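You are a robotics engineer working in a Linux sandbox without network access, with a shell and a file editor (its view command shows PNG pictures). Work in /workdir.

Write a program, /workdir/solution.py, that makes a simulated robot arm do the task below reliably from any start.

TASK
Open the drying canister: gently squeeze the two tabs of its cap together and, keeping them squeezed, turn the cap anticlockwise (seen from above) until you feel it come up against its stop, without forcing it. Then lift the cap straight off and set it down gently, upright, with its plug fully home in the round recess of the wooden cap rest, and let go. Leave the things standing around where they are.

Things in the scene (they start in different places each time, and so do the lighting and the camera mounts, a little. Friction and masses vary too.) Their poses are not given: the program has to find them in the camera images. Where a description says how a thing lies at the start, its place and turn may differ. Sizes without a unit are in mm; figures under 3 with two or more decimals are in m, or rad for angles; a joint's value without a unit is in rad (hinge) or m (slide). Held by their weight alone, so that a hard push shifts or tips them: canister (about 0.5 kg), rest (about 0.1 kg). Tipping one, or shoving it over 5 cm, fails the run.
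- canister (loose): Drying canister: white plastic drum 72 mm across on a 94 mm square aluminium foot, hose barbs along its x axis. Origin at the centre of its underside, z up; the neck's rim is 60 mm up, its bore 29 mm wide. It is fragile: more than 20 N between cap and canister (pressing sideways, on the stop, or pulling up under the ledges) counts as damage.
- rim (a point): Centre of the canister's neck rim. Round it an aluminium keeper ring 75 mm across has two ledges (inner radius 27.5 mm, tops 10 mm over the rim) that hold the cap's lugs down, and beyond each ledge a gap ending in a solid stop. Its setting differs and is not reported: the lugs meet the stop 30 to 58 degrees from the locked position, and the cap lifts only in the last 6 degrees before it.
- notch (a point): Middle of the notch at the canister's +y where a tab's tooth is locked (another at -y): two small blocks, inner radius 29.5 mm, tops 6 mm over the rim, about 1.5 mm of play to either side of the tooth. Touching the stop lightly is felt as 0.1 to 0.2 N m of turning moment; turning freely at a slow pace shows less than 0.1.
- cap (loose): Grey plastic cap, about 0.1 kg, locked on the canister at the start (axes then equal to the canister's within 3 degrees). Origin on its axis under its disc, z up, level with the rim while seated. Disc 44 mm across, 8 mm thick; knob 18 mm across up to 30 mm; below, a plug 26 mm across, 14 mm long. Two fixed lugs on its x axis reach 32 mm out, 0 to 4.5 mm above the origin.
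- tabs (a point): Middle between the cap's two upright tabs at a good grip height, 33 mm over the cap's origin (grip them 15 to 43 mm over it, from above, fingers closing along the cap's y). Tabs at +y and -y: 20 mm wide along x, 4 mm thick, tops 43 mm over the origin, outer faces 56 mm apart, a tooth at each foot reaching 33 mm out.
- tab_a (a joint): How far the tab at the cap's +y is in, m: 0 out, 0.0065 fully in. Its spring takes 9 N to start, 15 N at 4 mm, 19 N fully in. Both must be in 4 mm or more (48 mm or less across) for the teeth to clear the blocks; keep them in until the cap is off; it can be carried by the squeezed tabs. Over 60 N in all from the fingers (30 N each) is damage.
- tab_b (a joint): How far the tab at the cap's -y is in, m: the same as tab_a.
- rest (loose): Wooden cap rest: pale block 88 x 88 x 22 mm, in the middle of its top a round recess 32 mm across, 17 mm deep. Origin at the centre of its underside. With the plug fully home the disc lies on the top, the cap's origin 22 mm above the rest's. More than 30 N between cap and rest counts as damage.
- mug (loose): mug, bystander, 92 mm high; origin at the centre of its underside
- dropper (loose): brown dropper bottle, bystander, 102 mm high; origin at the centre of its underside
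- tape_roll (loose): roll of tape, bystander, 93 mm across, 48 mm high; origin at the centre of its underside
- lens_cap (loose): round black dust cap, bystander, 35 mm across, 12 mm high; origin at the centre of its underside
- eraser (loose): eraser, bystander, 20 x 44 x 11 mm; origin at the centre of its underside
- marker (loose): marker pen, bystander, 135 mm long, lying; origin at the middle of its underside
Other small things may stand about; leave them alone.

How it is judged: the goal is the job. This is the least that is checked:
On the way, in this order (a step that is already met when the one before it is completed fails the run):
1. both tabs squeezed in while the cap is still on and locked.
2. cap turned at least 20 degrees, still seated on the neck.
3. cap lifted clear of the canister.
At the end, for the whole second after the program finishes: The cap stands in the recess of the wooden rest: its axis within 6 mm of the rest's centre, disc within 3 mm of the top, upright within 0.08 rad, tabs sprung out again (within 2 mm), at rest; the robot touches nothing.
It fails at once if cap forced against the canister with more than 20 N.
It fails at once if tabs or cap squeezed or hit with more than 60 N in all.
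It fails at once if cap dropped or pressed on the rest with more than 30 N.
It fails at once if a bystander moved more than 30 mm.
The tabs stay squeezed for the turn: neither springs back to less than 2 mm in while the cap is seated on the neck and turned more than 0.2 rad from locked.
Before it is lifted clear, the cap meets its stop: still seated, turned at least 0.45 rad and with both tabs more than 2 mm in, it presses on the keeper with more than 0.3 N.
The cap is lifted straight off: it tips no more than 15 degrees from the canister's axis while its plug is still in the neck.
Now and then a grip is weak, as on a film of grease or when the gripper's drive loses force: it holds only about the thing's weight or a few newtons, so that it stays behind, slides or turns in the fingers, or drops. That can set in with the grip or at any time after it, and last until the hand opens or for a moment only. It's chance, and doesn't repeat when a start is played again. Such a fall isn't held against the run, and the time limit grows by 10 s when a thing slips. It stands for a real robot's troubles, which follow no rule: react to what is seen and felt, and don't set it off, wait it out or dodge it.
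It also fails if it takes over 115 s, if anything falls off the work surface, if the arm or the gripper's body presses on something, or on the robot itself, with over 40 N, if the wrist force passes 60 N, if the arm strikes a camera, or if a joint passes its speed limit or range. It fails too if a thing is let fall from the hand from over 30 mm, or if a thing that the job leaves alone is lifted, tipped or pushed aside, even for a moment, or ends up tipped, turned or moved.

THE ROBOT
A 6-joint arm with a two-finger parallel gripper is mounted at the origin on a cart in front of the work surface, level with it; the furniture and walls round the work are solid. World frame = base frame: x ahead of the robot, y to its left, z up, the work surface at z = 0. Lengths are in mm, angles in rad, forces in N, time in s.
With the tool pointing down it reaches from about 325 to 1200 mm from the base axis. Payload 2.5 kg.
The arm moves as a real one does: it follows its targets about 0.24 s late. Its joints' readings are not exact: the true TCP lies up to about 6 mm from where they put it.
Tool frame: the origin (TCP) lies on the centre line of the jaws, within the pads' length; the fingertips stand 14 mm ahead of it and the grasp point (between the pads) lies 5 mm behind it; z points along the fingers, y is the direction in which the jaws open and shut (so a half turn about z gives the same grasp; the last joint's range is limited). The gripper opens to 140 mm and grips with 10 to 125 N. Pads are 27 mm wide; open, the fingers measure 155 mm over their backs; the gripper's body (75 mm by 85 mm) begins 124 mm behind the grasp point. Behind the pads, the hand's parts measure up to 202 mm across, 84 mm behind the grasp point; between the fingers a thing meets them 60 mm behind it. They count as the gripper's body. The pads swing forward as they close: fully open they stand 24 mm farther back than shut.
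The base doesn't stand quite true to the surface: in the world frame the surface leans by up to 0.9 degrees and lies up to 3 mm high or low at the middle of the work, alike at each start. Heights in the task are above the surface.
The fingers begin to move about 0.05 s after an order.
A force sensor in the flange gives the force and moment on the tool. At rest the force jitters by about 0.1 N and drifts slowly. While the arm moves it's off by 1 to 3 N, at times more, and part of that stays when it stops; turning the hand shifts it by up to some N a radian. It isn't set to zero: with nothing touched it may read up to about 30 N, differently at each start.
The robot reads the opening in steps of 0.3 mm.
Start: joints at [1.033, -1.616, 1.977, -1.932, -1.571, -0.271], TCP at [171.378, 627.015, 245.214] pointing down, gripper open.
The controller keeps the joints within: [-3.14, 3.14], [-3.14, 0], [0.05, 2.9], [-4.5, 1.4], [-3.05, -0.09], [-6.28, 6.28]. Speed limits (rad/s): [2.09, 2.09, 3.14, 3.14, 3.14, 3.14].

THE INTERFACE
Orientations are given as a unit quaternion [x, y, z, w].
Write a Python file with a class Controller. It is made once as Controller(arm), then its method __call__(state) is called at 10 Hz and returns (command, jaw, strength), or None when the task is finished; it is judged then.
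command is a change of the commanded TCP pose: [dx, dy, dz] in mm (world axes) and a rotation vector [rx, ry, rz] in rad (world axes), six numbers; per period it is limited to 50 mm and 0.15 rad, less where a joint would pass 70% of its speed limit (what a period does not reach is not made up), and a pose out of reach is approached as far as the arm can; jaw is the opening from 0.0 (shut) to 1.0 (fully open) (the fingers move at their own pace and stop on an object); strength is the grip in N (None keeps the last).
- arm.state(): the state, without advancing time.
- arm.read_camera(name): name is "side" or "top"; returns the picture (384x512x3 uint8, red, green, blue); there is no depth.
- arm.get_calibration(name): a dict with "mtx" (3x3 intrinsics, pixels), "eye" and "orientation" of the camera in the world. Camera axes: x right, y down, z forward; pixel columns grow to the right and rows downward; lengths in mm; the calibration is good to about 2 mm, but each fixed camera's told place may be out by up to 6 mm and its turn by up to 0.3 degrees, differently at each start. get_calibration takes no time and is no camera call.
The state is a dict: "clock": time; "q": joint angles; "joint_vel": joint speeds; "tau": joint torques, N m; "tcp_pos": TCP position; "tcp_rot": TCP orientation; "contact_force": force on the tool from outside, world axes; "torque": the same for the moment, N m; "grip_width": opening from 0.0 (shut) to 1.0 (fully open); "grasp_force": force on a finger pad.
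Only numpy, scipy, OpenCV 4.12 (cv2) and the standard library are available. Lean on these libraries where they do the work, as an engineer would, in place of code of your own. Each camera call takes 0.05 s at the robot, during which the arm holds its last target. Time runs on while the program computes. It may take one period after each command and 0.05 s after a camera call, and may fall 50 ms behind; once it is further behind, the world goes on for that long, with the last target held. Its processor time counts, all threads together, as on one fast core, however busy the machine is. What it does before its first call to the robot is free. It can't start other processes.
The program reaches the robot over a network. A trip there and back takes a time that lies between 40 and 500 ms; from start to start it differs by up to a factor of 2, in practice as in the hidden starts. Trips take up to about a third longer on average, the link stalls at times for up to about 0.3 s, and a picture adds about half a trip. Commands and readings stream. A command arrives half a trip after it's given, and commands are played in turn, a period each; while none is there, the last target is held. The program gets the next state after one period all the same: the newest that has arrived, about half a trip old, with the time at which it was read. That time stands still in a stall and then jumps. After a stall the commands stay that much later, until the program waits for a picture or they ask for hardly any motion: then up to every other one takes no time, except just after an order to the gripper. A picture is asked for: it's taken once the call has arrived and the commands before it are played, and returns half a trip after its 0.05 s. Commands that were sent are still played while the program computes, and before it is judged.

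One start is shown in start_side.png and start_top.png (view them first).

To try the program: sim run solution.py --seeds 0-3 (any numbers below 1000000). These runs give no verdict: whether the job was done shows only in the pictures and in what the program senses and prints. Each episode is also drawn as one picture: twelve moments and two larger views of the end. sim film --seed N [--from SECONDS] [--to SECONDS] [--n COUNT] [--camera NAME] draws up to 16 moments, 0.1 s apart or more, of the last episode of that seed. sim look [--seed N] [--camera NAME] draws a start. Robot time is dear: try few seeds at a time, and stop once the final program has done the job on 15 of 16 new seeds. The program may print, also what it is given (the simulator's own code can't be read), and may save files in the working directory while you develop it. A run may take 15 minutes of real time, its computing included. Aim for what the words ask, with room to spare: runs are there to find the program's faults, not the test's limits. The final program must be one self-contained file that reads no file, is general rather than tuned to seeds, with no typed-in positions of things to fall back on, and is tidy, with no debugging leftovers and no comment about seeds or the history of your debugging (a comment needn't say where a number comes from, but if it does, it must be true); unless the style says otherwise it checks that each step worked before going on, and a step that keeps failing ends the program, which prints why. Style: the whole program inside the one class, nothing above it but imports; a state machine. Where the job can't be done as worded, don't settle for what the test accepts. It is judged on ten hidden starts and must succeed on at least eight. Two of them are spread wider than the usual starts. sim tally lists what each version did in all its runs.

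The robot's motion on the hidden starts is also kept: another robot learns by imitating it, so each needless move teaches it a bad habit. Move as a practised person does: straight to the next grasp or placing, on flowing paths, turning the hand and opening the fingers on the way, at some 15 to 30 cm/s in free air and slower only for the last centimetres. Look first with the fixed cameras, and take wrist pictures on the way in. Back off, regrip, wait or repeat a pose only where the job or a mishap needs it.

View /workdir/start_side.png

View /workdir/start_top.png

```bash
cd /workdir; ls -la; sim --help; sim run --help; sim look --help; sim film --help; nproc; python3 -c "import cv2,scipy,numpy;print(cv2.__version__,scipy.__version__,numpy.__version__)"
```

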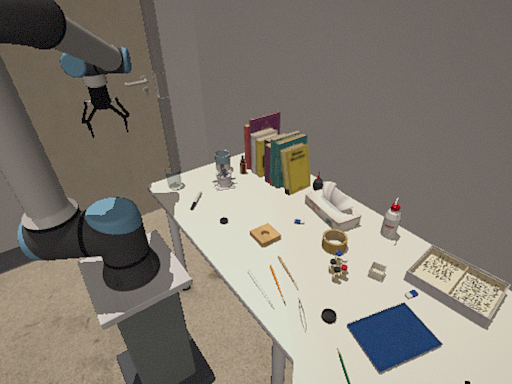

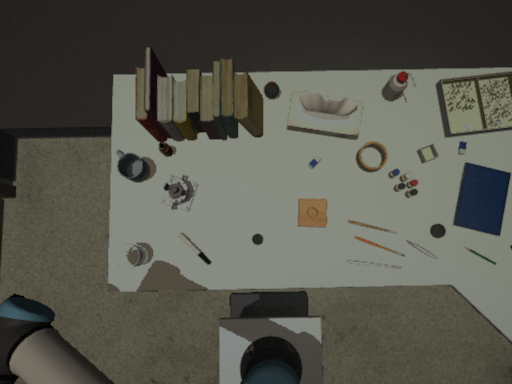

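```text
total 604
drwxr-xr-x  3 agent agent   4096 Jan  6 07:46 .
drwxr-xr-x 23 root  root    4096 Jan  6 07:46 ..
drwxr-xr-x  2 agent agent   4096 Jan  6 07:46 pics
-rw-r--r--  1 agent agent 337043 Jan  1  1970 start_side.png
-rw-r--r--  1 agent agent 265184 Jan  1  1970 start_top.png
usage: sim [-h] {run,look,film,tally} ...

positional arguments:
  {run,look,film,tally}

options:
  -h, --help            show this help message and exit
usage: sim run [-h] [--seeds SEEDS] [--film] program

positional arguments:
  program

options:
  -h, --help     show this help message and exit
  --seeds SEEDS
  --film
usage: sim look [-h] [--seed SEED] [--camera CAMERA]

options:
  -h, --help       show this help message and exit
  --seed SEED
  --camera CAMERA
usage: sim film [-h] [--seed SEED] [--from START] [--to STOP] [--n N]
                [--camera CAMERA]

options:
  -h, --help       show this help message and exit
  --seed SEED
  --from START
  --to STOP
  --n N
  --camera CAMERA
4
4.12.0 1.16.1 2.3.5
```

```bash
cd /workdir; ls pics; python3 -c "
import cv2,numpy as np
t=cv2.imread('start_top.png');s=cv2.imread('start_side.png');print(t.shape,s.shape)
def c(i,x,y): return cv2.resize(i[y-32:y+32,x-32:x+32],None,fx=8,fy=8,interpolation=cv2.INTER_CUBIC)
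cv2.imwrite('z.png',np.vstack([np.hstack([c(t,180,192),c(t,312,213)]),np.hstack([c(s,224,175),c(s,265,235)])]))"; sim look --seed 1; sim look --seed 2 --camera top; sim tally; ls pics
```

View /workdir/z.png

```text
(384, 512, 3) (384, 512, 3)
picture: /workdir/pics/look_1.png
picture: /workdir/pics/look_2.png
no runs yet
look_1.png
look_2.png
```

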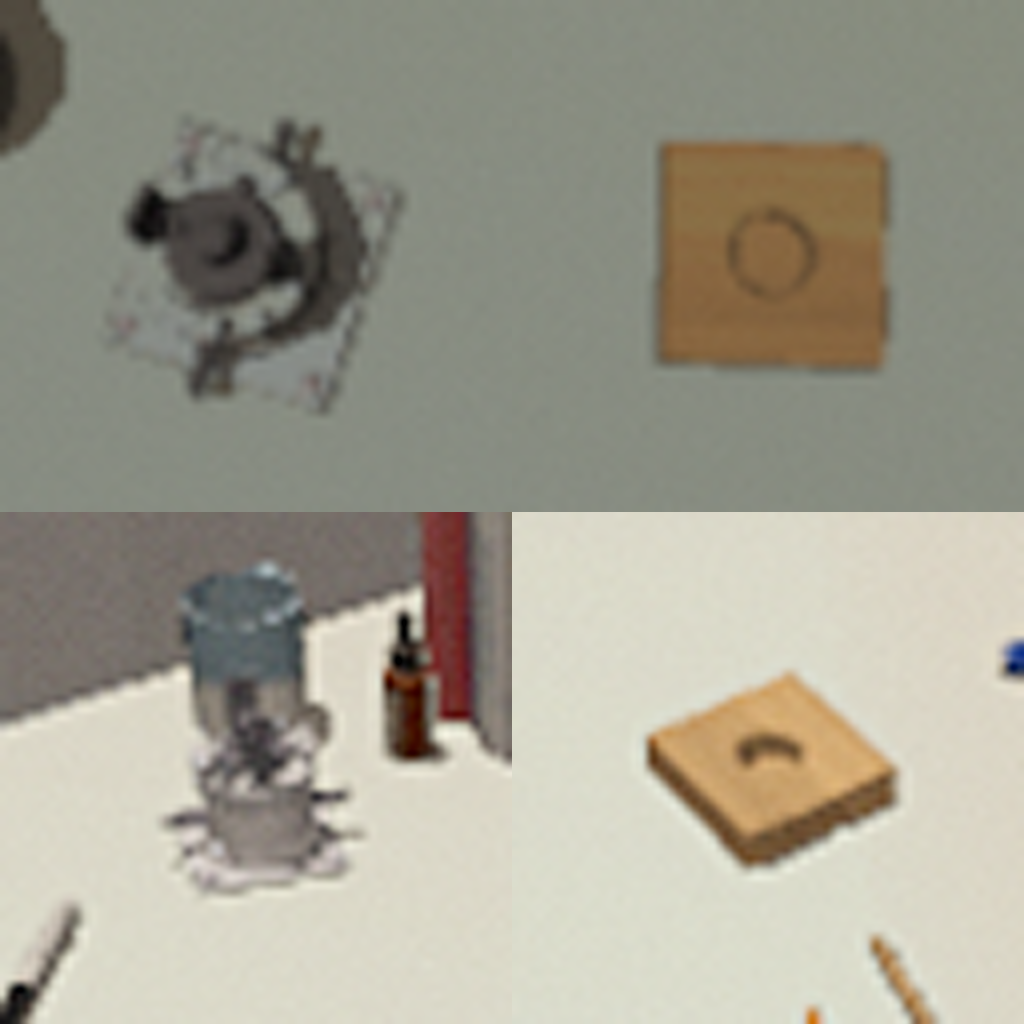

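View /workdir/pics/look_1.png

View /workdir/pics/look_2.png

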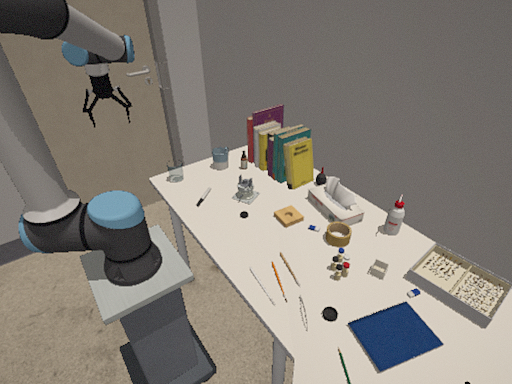

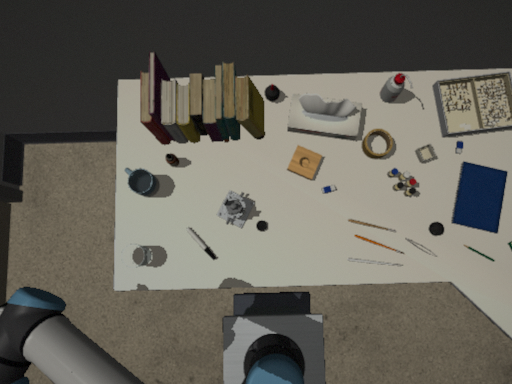

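```bash
cd /workdir; mkdir -p data; cat > grab.py <<'E'
import numpy as np, pickle, time
class Controller:
    def __init__(s, arm): s.arm=arm
    def __call__(s, st):
        a=s.arm
        d={'st':st}
        for n in('top','side'):
            d[n]=[a.read_camera(n) for _ in range(2)]; d['c'+n]=a.get_calibration(n)
        nm='data/g_%d.pkl'%(time.time()*1000)
        pickle.dump(d,open(nm,'wb'))
        print(nm, st, d['ctop'], d['cside'], a.state()['clock'])
        return None
E
time sim run grab.py --seeds 0-11 | cut -c1-900 | head -80; ls data
```

```text
seed 0: ran (2.78 s)
  peaks (forces smoothed over 0.04 s; joint_speed as a share of its limit): {'wrist_N': 0.04, 'joint_speed': 0.0}
  printed:
    data/g_1799221704643.pkl {'clock': 0.0, 'q': array([ 1.03299095, -1.61630474,  1.97741698, -1.93189667, -1.57079937,
           -0.27102339]), 'joint_vel': array([ 0.0011755 , -0.00072635, -0.00216377, -0.00103249, -0.00134626,
           -0.00016451]), 'tau': array([ 4.94543231e-01, -4.04844178e+01, -4.45705199e+01, -4.24792413e+00,
            2.61834868e-02,  1.74573830e-03]), 'tcp_pos': array([171.37802189, 627.00414403, 245.20507206]), 'tcp_rot': array([ 7.94867484e-01,  6.06783061e-01, -4.95931783e-06,  3.62445944e-06]), 'contact_force': array([  6.6940954 ,  12.24153634, -20.46473439]), 'torque': array([ 0.3185596 , -0.40178108, -0.13558832]), 'grasp_force': 0.0, 'grip_width': 1.0005357142857143} {'mtx': array([[429.36579737,   0.        , 266.8915237 ],
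           [  0.        , 429.36579737, 198.10435963],
           [  0.        ,   0.        ,   1.        ]]), 'eye': array([ 332.93984536,   24.43866458, 1383.80607947]), 'orientation': array([ 0.7060234 , -0.70399296,  0.05560792, -0.05322245])} {'mtx': array([[322.93237001,   0.        , 256.08944424],
           [  0.        , 322.93237001, 198.13515562],
           [  0.        ,   0.        ,   1.        ]]), 'eye': array([-112.34628031, -880.93187961,  833.52202742]), 'orientation': array([ 0.84168878, -0.27771234,  0.13908436, -0.44169151])} 1.3583
seed 1: ran (2.39 s)
  peaks (forces smoothed over 0.04 s; joint_speed as a share of its limit): {'wrist_N': 0.04, 'joint_speed': 0.0}
  printed:
    data/g_1799221703149.pkl {'clock': 0.0, 'q': array([ 1.03300181, -1.61629479,  1.97740184, -1.93190748, -1.5707963 ,
           -0.27099467]), 'joint_vel': array([-0.00039142,  0.00037822, -0.00182957, -0.00018374,  0.003014  ,
            0.00181259]), 'tau': array([ 4.95502788e-01, -4.04902202e+01, -4.45683299e+01, -4.24726700e+00,
            3.10731778e-02,  4.09639155e-03]), 'tcp_pos': array([171.37679838, 627.01744132, 245.21004237]), 'tcp_rot': array([ 7.94872903e-01,  6.06775962e-01,  1.89618396e-06, -7.73561464e-07]), 'contact_force': array([  1.65042959, -12.11548448,  -5.28912237]), 'torque': array([-0.13307619,  0.04044149, -0.12595051]), 'grasp_force': 0.0, 'grip_width': 1.0005357142857143} {'mtx': array([[429.36579737,   0.        , 266.8915237 ],
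           [  0.        , 429.36579737, 198.10435963],
           [  0.        ,   0.        ,   1.        ]]), 'eye': array([ 332.75956819,   13.74139777, 1379.33630279]), 'orientation': array([-0.69893139,  0.71224577, -0.04819613,  0.043336  ])} {'mtx': array([[322.93237001,   0.        , 256.08944424],
           [  0.        , 322.93237001, 198.13515562],
           [  0.        ,   0.        ,   1.        ]]), 'eye': array([ -94.99018119, -875.90557433,  856.88684228]), 'orientation': array([ 0.85151647, -0.27228177,  0.13671283, -0.42672232])} 1.025
seed 2: ran (2.5 s)
  peaks (forces smoothed over 0.04 s; joint_speed as a share of its limit): {'wrist_N': 0.04, 'joint_speed': 0.0}
  printed:
    data/g_1799221703520.pkl {'clock': 0.0, 'q': array([ 1.03301642, -1.61629442,  1.97740883, -1.93189768, -1.57080811,
           -0.27098596]), 'joint_vel': array([-0.00067399, -0.0010365 ,  0.00154629,  0.00072811,  0.00191607,
           -0.00183064]), 'tau': array([ 4.94559127e-01, -4.04941207e+01, -4.45706928e+01, -4.24801234e+00,
            2.65849960e-02, -3.21163992e-03]), 'tcp_pos': array([171.36746308, 627.01166853, 245.20406621]), 'tcp_rot': array([ 7.94871112e-01,  6.06778309e-01, -3.86731090e-06,  7.89774329e-06]), 'contact_force': array([ -0.5060836 ,  -4.25066201, -17.6807804 ]), 'torque': array([ 0.12752609,  0.25139235, -0.06334473]), 'grasp_force': 0.0, 'grip_width': 1.0005357142857143} {'mtx': array([[429.36579737,   0.        , 266.8915237 ],
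           [  0.        , 429.36579737, 198.10435963],
           [  0.        ,   0.        ,   1.        ]]), 'eye': array([ 318.75162364,    6.25976702, 1408.08172691]), 'orientation': array([-0.69461623,  0.71546175, -0.05175838,  0.05425722])} {'mtx': array([[322.93237001,   0.        , 256.08944424],
           [  0.        , 322.93237001, 198.13515562],
           [  0.        ,   0.        ,   1.        ]]), 'eye': array([ -89.86365703, -880.96550595,  852.03102677]), 'orientation': array([ 0.84306243, -0.26796574,  0.13735704, -0.44561547])} 1.1083
seed 3: ran (2.6 s)
  peaks (forces smoothed over 0.04 s; joint_speed as a share of its limit): {'wrist_N': 0.04, 'joint_speed': 0.0}
  printed:
    data/g_1799221704448.pkl {'clock': 0.0, 'q': array([ 1.03300589, -1.61629637,  1.97739798, -1.93189891, -1.57078169,
           -0.27100039]), 'joint_vel': array([-1.04714763e-03,  1.11092372e-03,  3.53338153e-04,  1.17915756e-03,
            9.54565105e-05, -1.29852896e-03]), 'tau': array([ 4.90855626e-01, -4.05006738e+01, -4.45716897e+01, -4.24304803e+00,
            2.86730629e-02, -6.58785554e-04]), 'tcp_pos': array([171.36940334, 627.01991769, 245.21253178]), 'tcp_rot': array([ 7.94869928e-01,  6.06779859e-01, -2.26781286e-06, -6.97636810e-06]), 'contact_force': array([5.91344843, 0.28226217, 1.15000446]), 'torque': array([ 0.00801476, -0.07932581, -0.03937434]), 'grasp_force': 0.0, 'grip_width': 1.0005357142857143} {'mtx': array([[429.36579737,   0.        , 266.8915237 ],
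           [  0.        , 429.36579737, 198.10435963],
           [  0.        ,   0.        ,   1.        ]]), 'eye': array([ 334.0505932,    5.8261807, 1403.1476684]), 'orientation': array([-0.70099921,  0.70987656, -0.04762267,  0.04906592])} {'mtx': array([[322.93237001,   0.        , 256.08944424],
           [  0.        , 322.93237001, 198.13515562],
           [  0.        ,   0.        ,   1.        ]]), 'eye': array([-112.87788205, -883.42732252,  848.5074504 ]), 'orientation': array([ 0.85068771, -0.25390671,  0.15039814, -0.43501976])} 1.2083
seed 4: ran (2.61 s)
  peaks (forces smoothed over 0.04 s; joint_speed as a share of its limit): {'wrist_N': 0.04, 'joint_speed': 0.0}
  printed:
    data/g_1799221712305.pkl {'clock': 0.0, 'q': array([ 1.03300437, -1.61629433,  1.97740576, -1.93189021, -1.57079404,
           -0.27100113]), 'joint_vel': array([-0.00020523,  0.00051535, -0.00053914, -0.00110086, -0.00050274,
            0.00037448]), 'tau': array([ 4.93787439e-01, -4.04975539e+01, -4.45717095e+01, -4.24625759e+00,
            2.26277447e-02, -2.44563773e-03]), 'tcp_pos': array([171.37037141, 627.01132567, 245.20512169]), 'tcp_rot': array([ 7.94870166e-01,  6.06779547e-01, -8.56946753e-06,  2.19882452e-06]), 'contact_force': array([-15.0643134 ,  -1.5383479 ,  -4.39670285]), 'torque': array([ 0.00152569,  0.47475969, -0.16303701]), 'grasp_force': 0.0, 'grip_width': 1.0005357142857143} {'mtx': array([[429.36579737,   0.        , 266.8915237 ],
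           [  0.        , 429.36579737, 198.10435963],
           [  0.        ,   0.        ,   1.        ]]), 'eye': array([ 334.98257839,   11.94307066, 1375.95815554]), 'orientation': array([-0.69346542,  0.71624872, -0.05792641,  0.05232605])} {'mtx': array([[322.93237001,   0.        , 256.08944424],
           [  0.        , 322.93237001, 198.13515562],
           [  0.        ,   0.        ,   1.        ]]), 'eye': array([-105.9779866 , -874.63441994,  857.34031279]), 'orientation': array([ 0.84807919, -0.26448951,  0.15046556, -0.43378233])} 1.2167
seed 5: ran (2.75 s)
  peaks (forces smoothed over 0.04 s; joint_speed as a share of its limit): {'wrist_N': 0.04, 'joint_speed': 0.0}
  printed:
    data/g_1799221713183.pkl {'clock': 0.0, 'q': array([ 1.03300671, -1.61630584,  1.97740294, -1.93191547, -1.57079197,
           -0.27101477]), 'joint_vel': array([ 0.00065813,  0.00237017, -0.00099933, -0.00211183,  0.00124144,
           -0.00020014]), 'tau': array([ 4.94225126e-01, -4.05056639e+01, -4.45761416e+01, -4.24421811e+00,
            2.14401220e-02,  2.03584253e-03]), 'tcp_pos': array([171.37318566, 627.02030353, 245.21721028]), 'tcp_rot': array([ 7.94865316e-01,  6.06785900e-01,  9.42667933e-06, -6.12083026e-06]), 'contact_force': array([  2.54147072, -14.30396882,  -2.89079983]), 'torque': array([-0.84026669, -0.26856392,  0.5844104 ]), 'grasp_force': 0.0, 'grip_width': 1.0005357142857143} {'mtx': array([[429.36579737,   0.        , 266.8915237 ],
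           [  0.        , 429.36579737, 198.10435963],
           [  0.        ,   0.        ,   1.        ]]), 'eye': array([ 309.11138201,   12.17213765, 1405.71611511]), 'orientation': array([-0.69787579,  0.71164912, -0.05853224,  0.05566776])} {'mtx': array([[322.93237001,   0.        , 256.08944424],
           [  0.        , 322.93237001, 198.13515562],
           [  0.        ,   0.        ,   1.        ]]), 'eye': array([ -83.89776952, -886.12052255,  842.88937958]), 'orientation': array([ 0.84788548, -0.25940767,  0.13057151, -0.44356392])} 1.35
seed 6: ran (2.64 s)
  peaks (forces smoothed over 0.04 s; joint_speed as a share of its limit): {'wrist_N': 0.04, 'joint_speed': 0.0}
  printed:
    data/g_1799221713218.pkl {'clock': 0.0, 'q': array([ 1.03298998, -1.61630763,  1.97740254, -1.93190357, -1.57081172,
           -0.27098783]), 'joint_vel': array([-0.00118252,  0.00193238,  0.00027229, -0.00127978, -0.00018283,
            0.00054353]), 'tau': array([ 4.92411485e-01, -4.04980210e+01, -4.45709856e+01, -4.24211089e+00,
            3.08197967e-02,  1.95441396e-03]), 'tcp_pos': array([171.38749358, 627.01047735, 245.21715574]), 'tcp_rot': array([7.94878567e-01, 6.06768543e-01, 8.58500266e-06, 4.85304504e-06]), 'contact_force': array([-6.13219969, 16.48863427,  1.78385284]), 'torque': array([0.43669141, 0.13861996, 0.18255768]), 'grasp_force': 0.0, 'grip_width': 1.0005357142857143} {'mtx': array([[429.36579737,   0.        , 266.8915237 ],
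           [  0.        , 429.36579737, 198.10435963],
           [  0.        ,   0.        ,   1.        ]]), 'eye': array([ 316.88221102,   -6.55010045, 1406.71770125]), 'orientation': array([ 0.71352622, -0.69678189,  0.05127794, -0.05240135])} {'mtx': array([[322.93237001,   0.        , 256.08944424],
           [  0.        , 322.93237001, 198.13515562],
           [  0.        ,   0.        ,   1.        ]]), 'eye': array([-109.73387677, -885.95627438,  857.77560218]), 'orientation': array([ 0.84858025, -0.25950334,  0.14243666, -0.43849901])} 1.2583
seed 7: ran (2.96 s)
  peaks (forces smoothed over 0.04 s; joint_speed as a share of its limit): {'wrist_N': 0.04, 'joint_speed': 0.0}
  printed:
g_1799221703149.pkl
g_1799221703520.pkl
g_1799221704448.pkl
g_1799221704643.pkl
g_1799221712305.pkl
g_1799221713183.pkl
g_1799221713218.pkl
g_1799221714165.pkl
g_1799221721678.pkl
g_1799221721685.pkl
g_1799221721709.pkl
g_1799221722588.pkl

real	0m25.875s
user	0m0.027s
sys	0m0.006s
```

```bash
cd /workdir; cat > v.py <<'E'
import cv2,numpy as np,pickle,glob
D=[pickle.load(open(f,'rb')) for f in sorted(glob.glob('data/g_*.pkl'))]
for n in ('top','side'):
    ims=[d[n][0][...,::-1] for d in D]
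    cv2.imwrite(n+'_all.png',np.vstack([np.hstack(ims[i:i+3]) for i in range(0,12,3)]))
for d in D: print(np.std(d['top'][0].astype(float)-d['top'][1])/1.414,np.std(d['side'][0].astype(float)-d['side'][1])/1.414)
E
python3 v.py
```

View /workdir/top_all.png

View /workdir/side_all.png

```text
1.1249998869794742 2.418941043054414
1.1567714605470825 2.6659944763956234
1.106530649883884 2.616211842978023
1.0811782880108756 2.481618006506021
1.0902430319982364 2.5714446760418994
1.1342201425438454 2.637959015020182
1.1096608615132653 2.553856368598881
1.2148203838182994 2.6666644192934164
1.097703122750339 2.3564062785441835
1.1094810965789401 2.478547487293109
1.0295692636255391 2.3011831759375783
1.1382162312191542 2.3099331340468425
```

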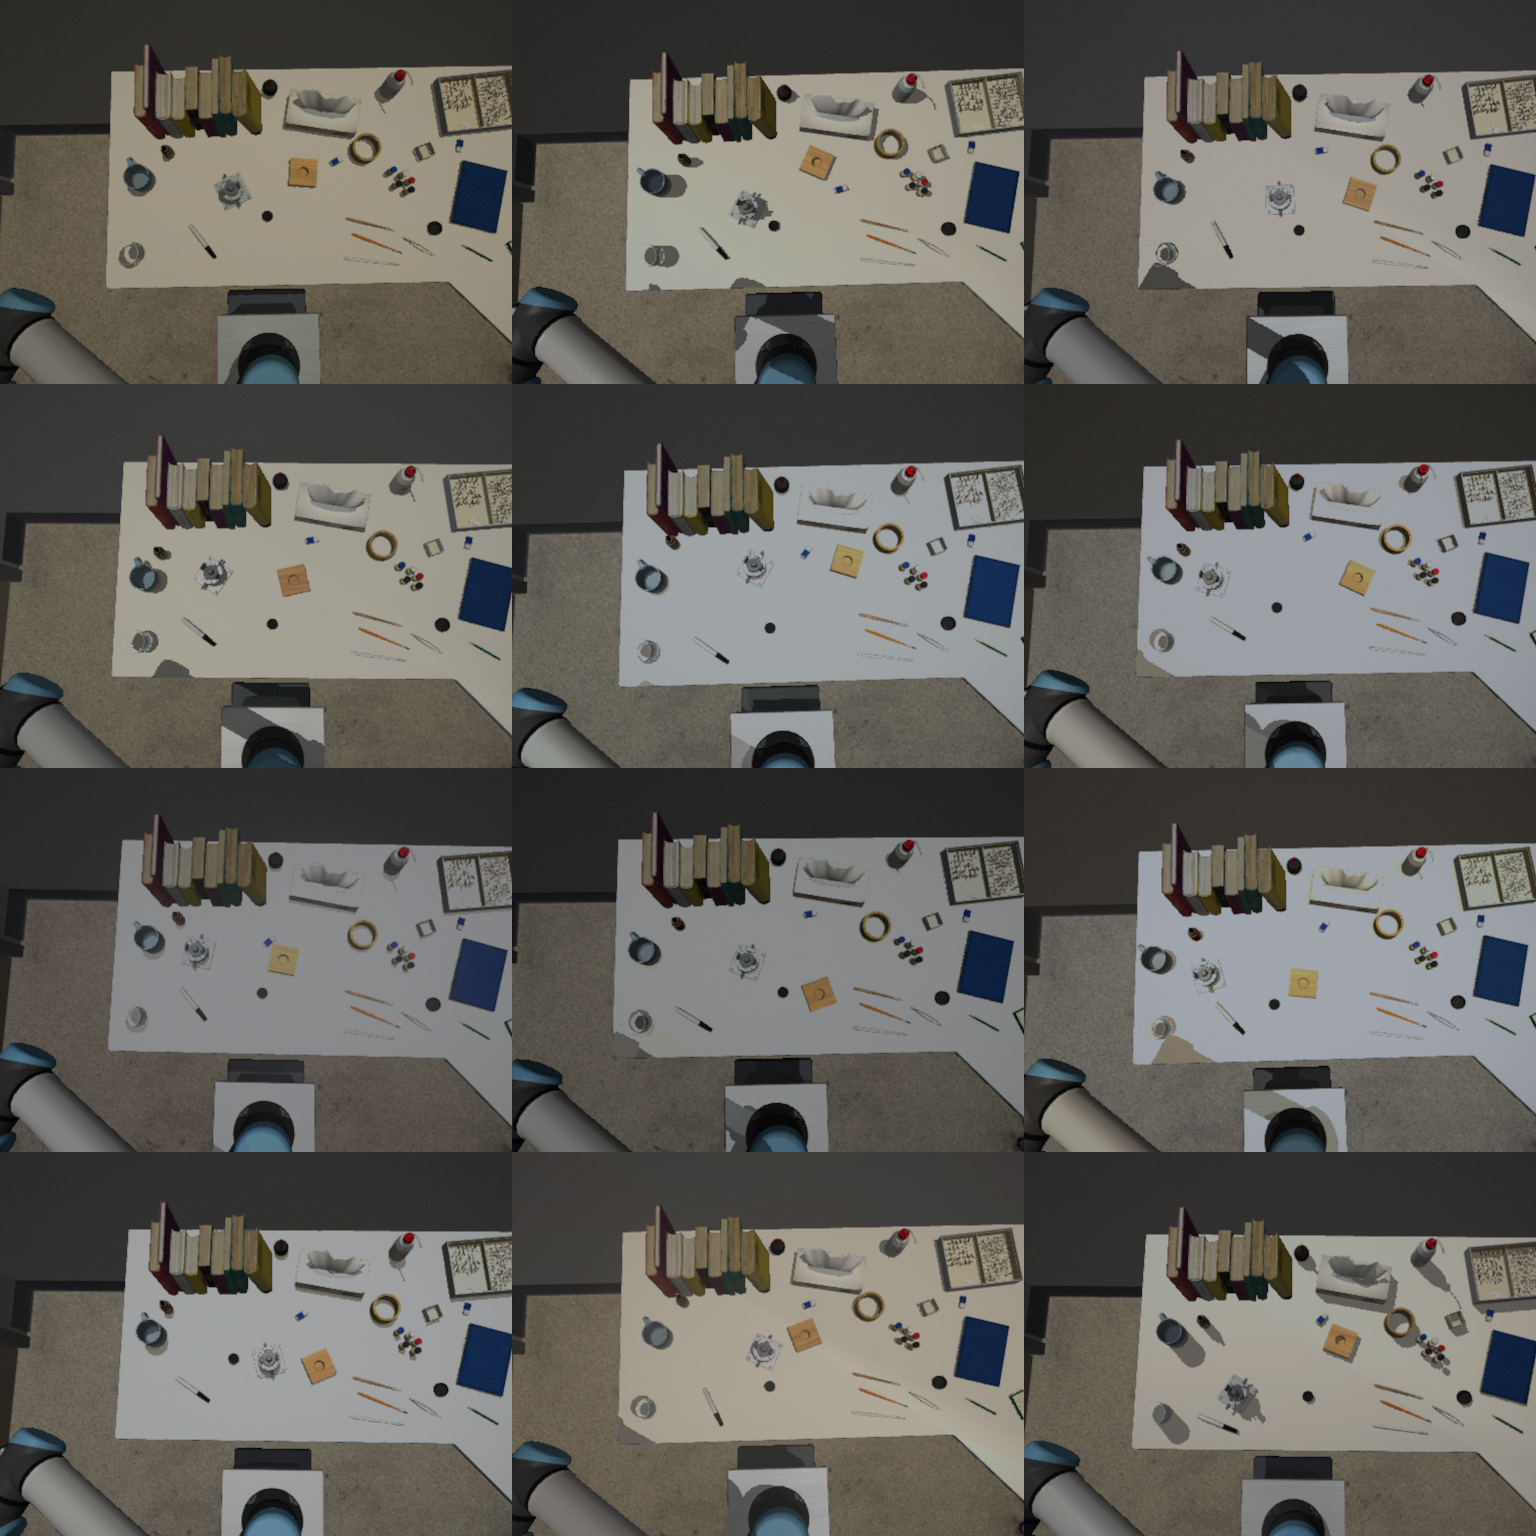

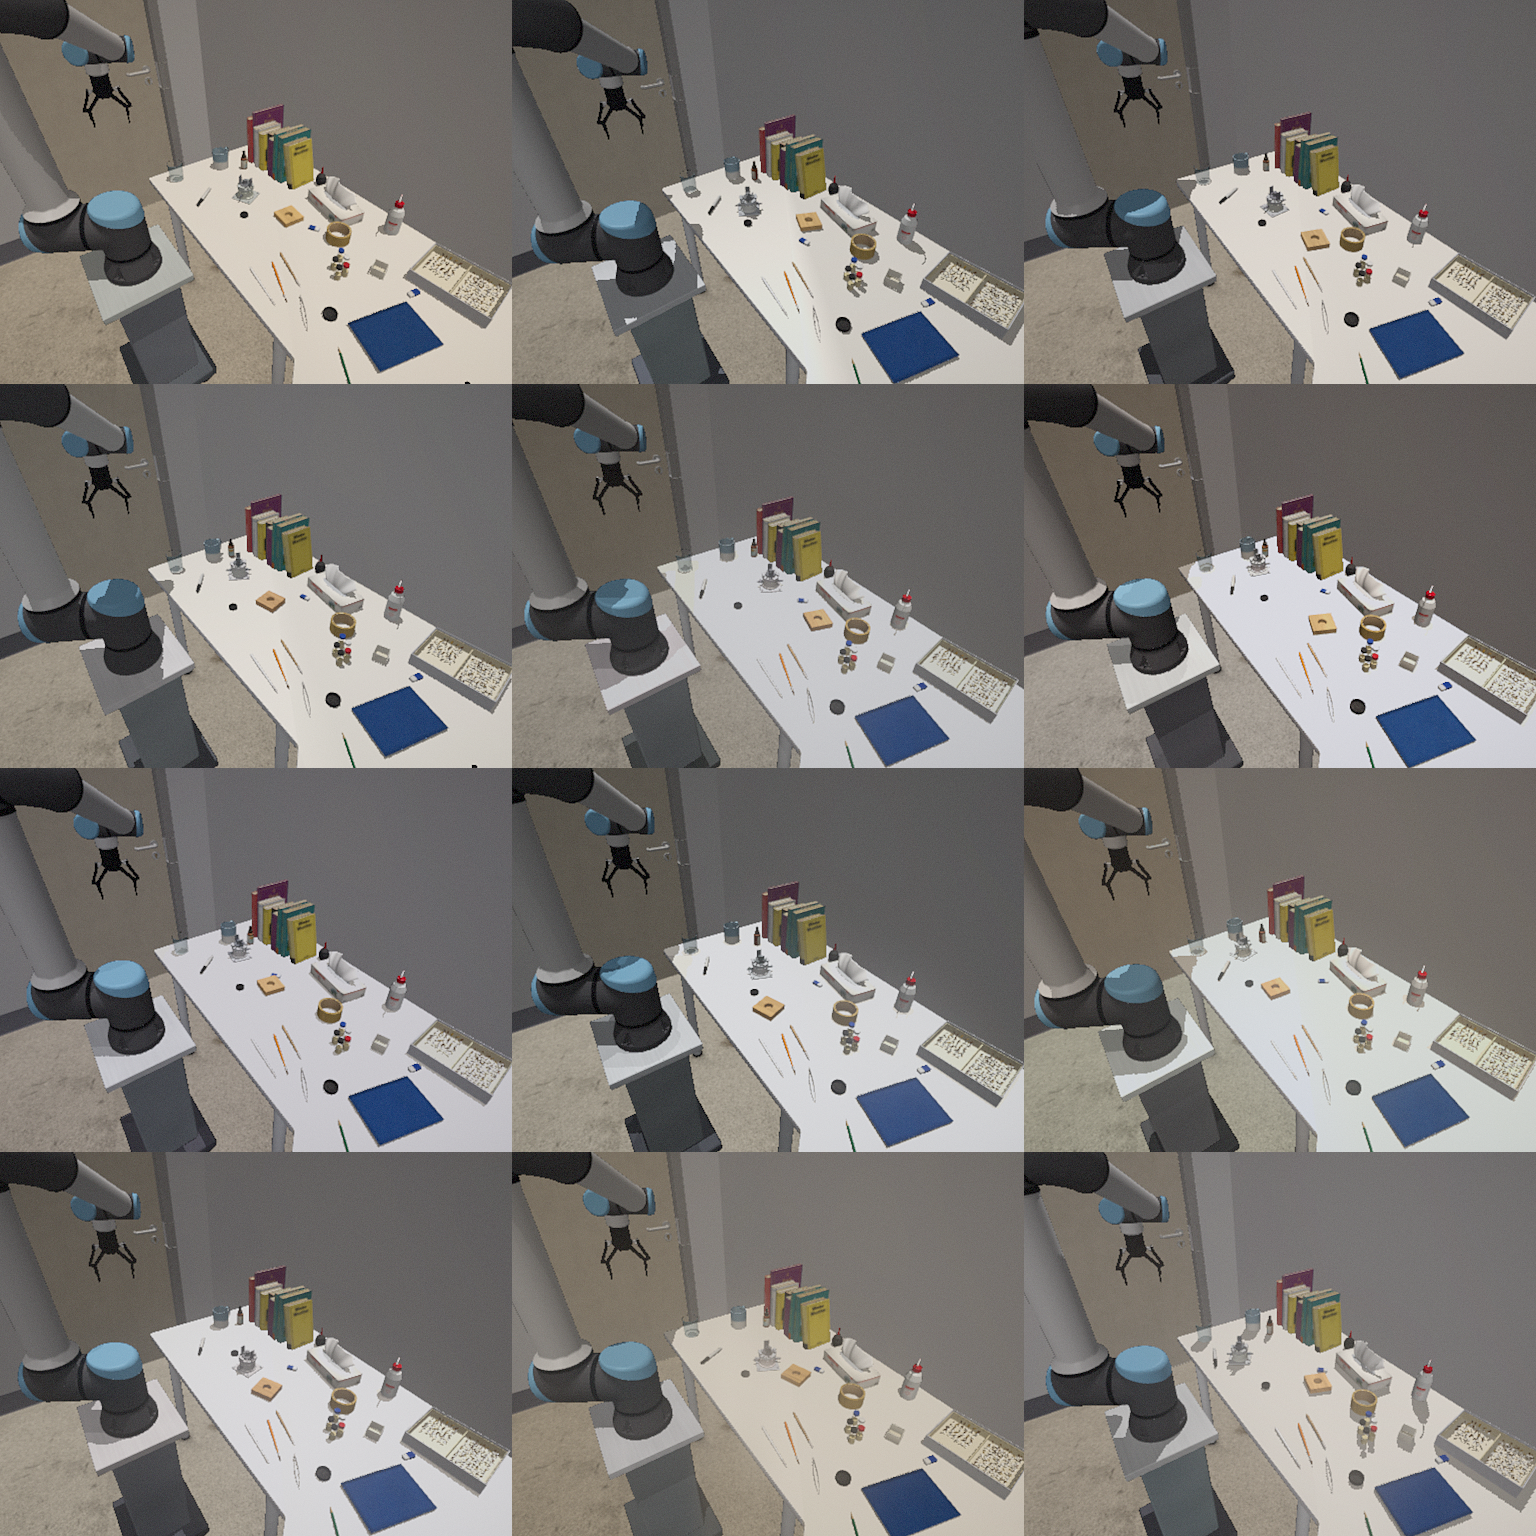

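```bash
cd /workdir; cat > v.py <<'E'
import cv2,numpy as np,pickle,glob
from scipy.spatial.transform import Rotation as R
D=[pickle.load(open(f,'rb')) for f in sorted(glob.glob('data/g_*.pkl'))]
px=[(231,190),(746,208),(1279,198),(213,574),(754,568),(1211,578),(197,952),(746,961),(1208,974),(268,1361),(763,1350),(1236,1392)]
def proj(c,P):
    q=(P-c['eye'])@R.from_quat(c['orientation']).as_matrix(); q=q@c['mtx'].T; return q[...,:2]/q[...,2:]
def back(c,uv,z):
    d=R.from_quat(c['orientation']).apply(np.linalg.solve(c['mtx'],[*uv,1])); return c['eye']+d*(z-c['eye'][2])/d[2]
if __name__=='__main__':
  T=[];S=[]
  for d,(u,v) in zip(D,px):
    u%=512;v%=384
    P=back(d['ctop'],(u,v),60);print(P)
    im=np.mean(d['top'],0)[...,::-1]; c=im[v-24:v+24,u-24:u+24]; c=np.clip(c/np.median(c,(0,1))*190,0,255).astype(np.uint8)
    T.append(cv2.resize(c,None,fx=8,fy=8,interpolation=cv2.INTER_CUBIC))
    u,v=proj(d['cside'],P).astype(int)
    im=np.mean(d['side'],0)[...,::-1].astype(np.uint8); S.append(cv2.resize(im[v-24:v+24,u-24:u+24],None,fx=8,fy=8,interpolation=cv2.INTER_CUBIC))
  for n,ims in(('top',T),('side',S)): cv2.imwrite(n+'_all.png',np.vstack([np.hstack(ims[i:i+4]) for i in range(0,12,4)]))
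E
python3 v.py
```

View /workdir/top_all.png

View /workdir/side_all.png

```text
[531.96688482 113.930701    60.        ]
[494.09331024 113.05631642  60.        ]
[519.83647687  44.97082137  60.        ]
[563.64440522 188.8620433   60.        ]
[588.83612019  74.19143251  60.        ]
[546.66864186 258.19900864  60.        ]
[556.03611813 221.66007423  60.        ]
[532.49401849  86.1401048   60.        ]
[513.27388894 257.94576584  60.        ]
[495.48535585  19.76072257  60.        ]
[523.40184267  37.57853478  60.        ]
[406.65472495 176.67167802  60.        ]
```

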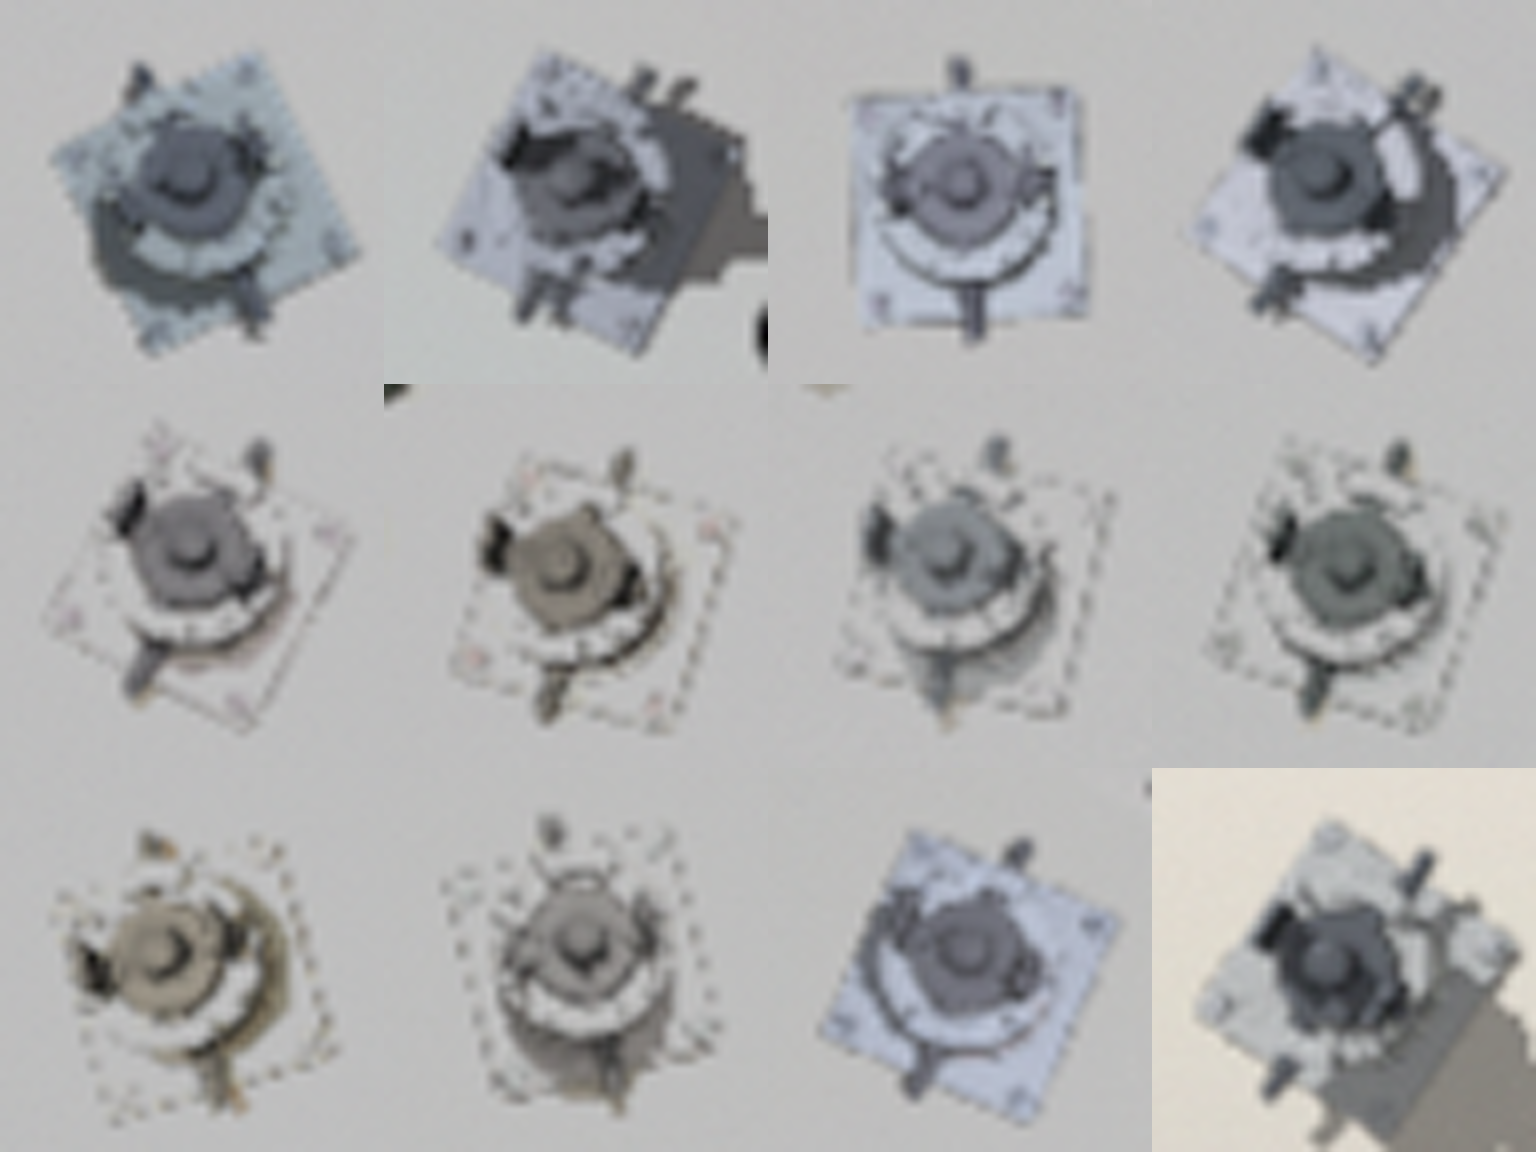

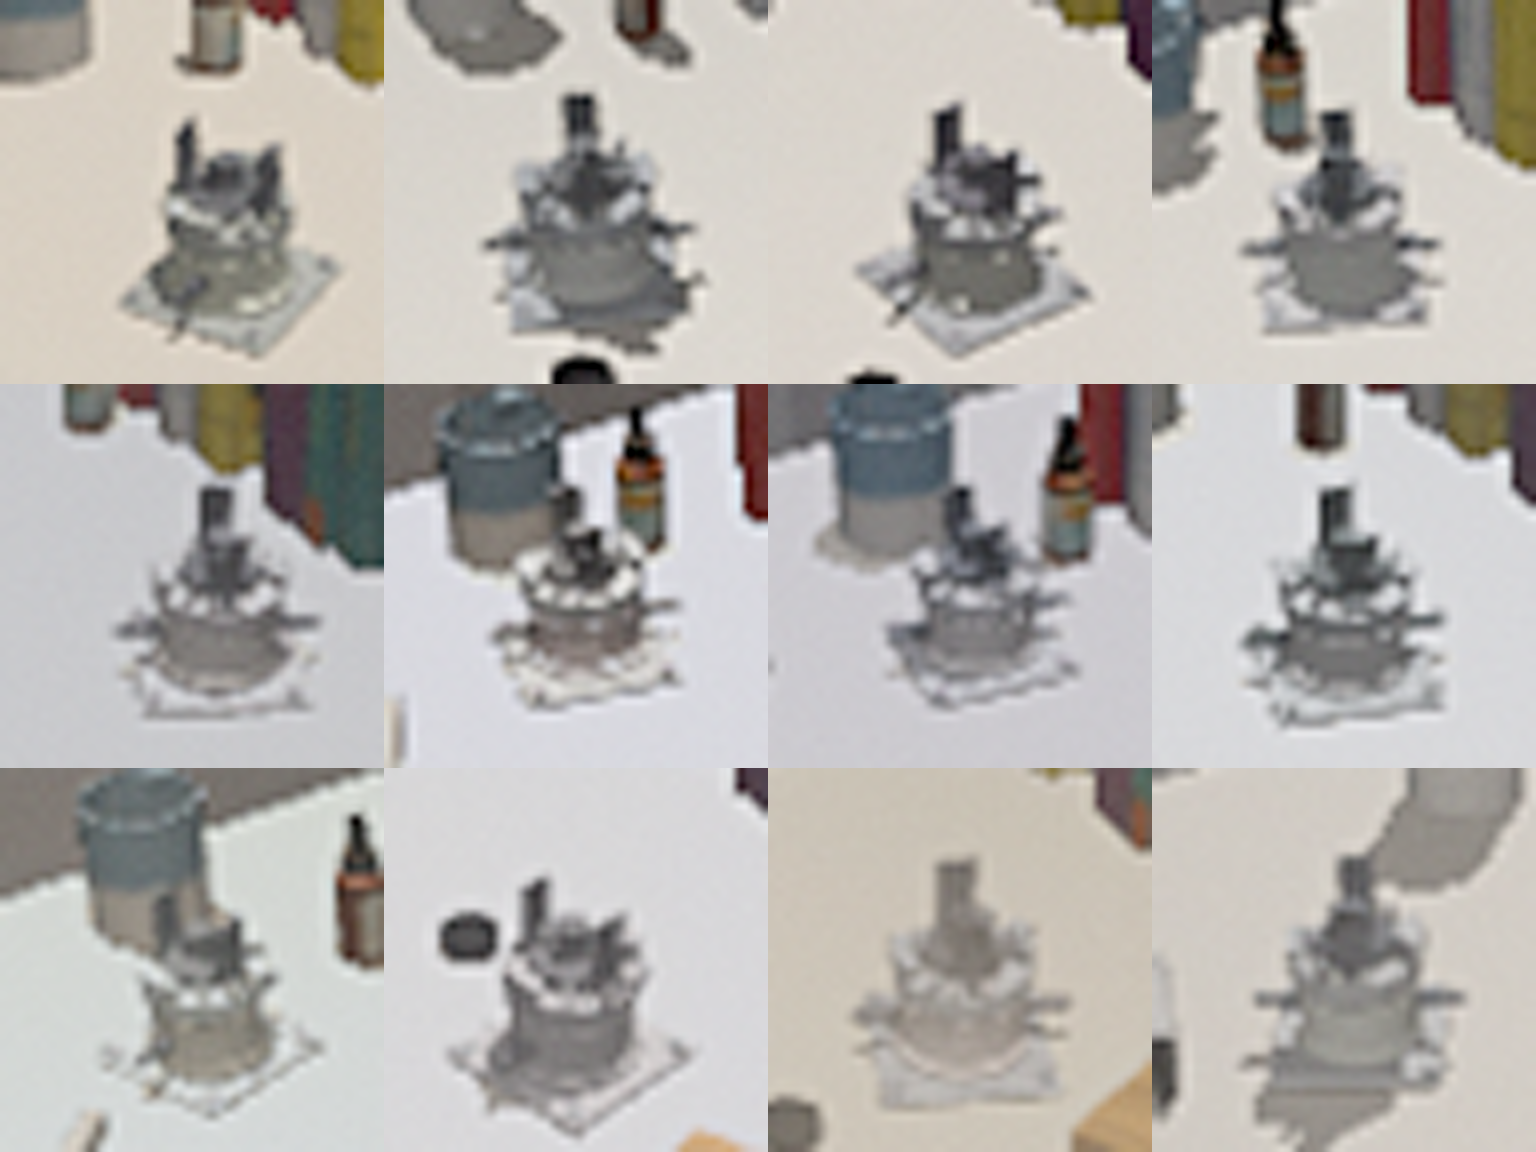

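```bash
cd /workdir; ls pics; sim look --seed 0 --camera foo
```

```text
look_1.png
look_2.png
refused: cameras: side, top
```

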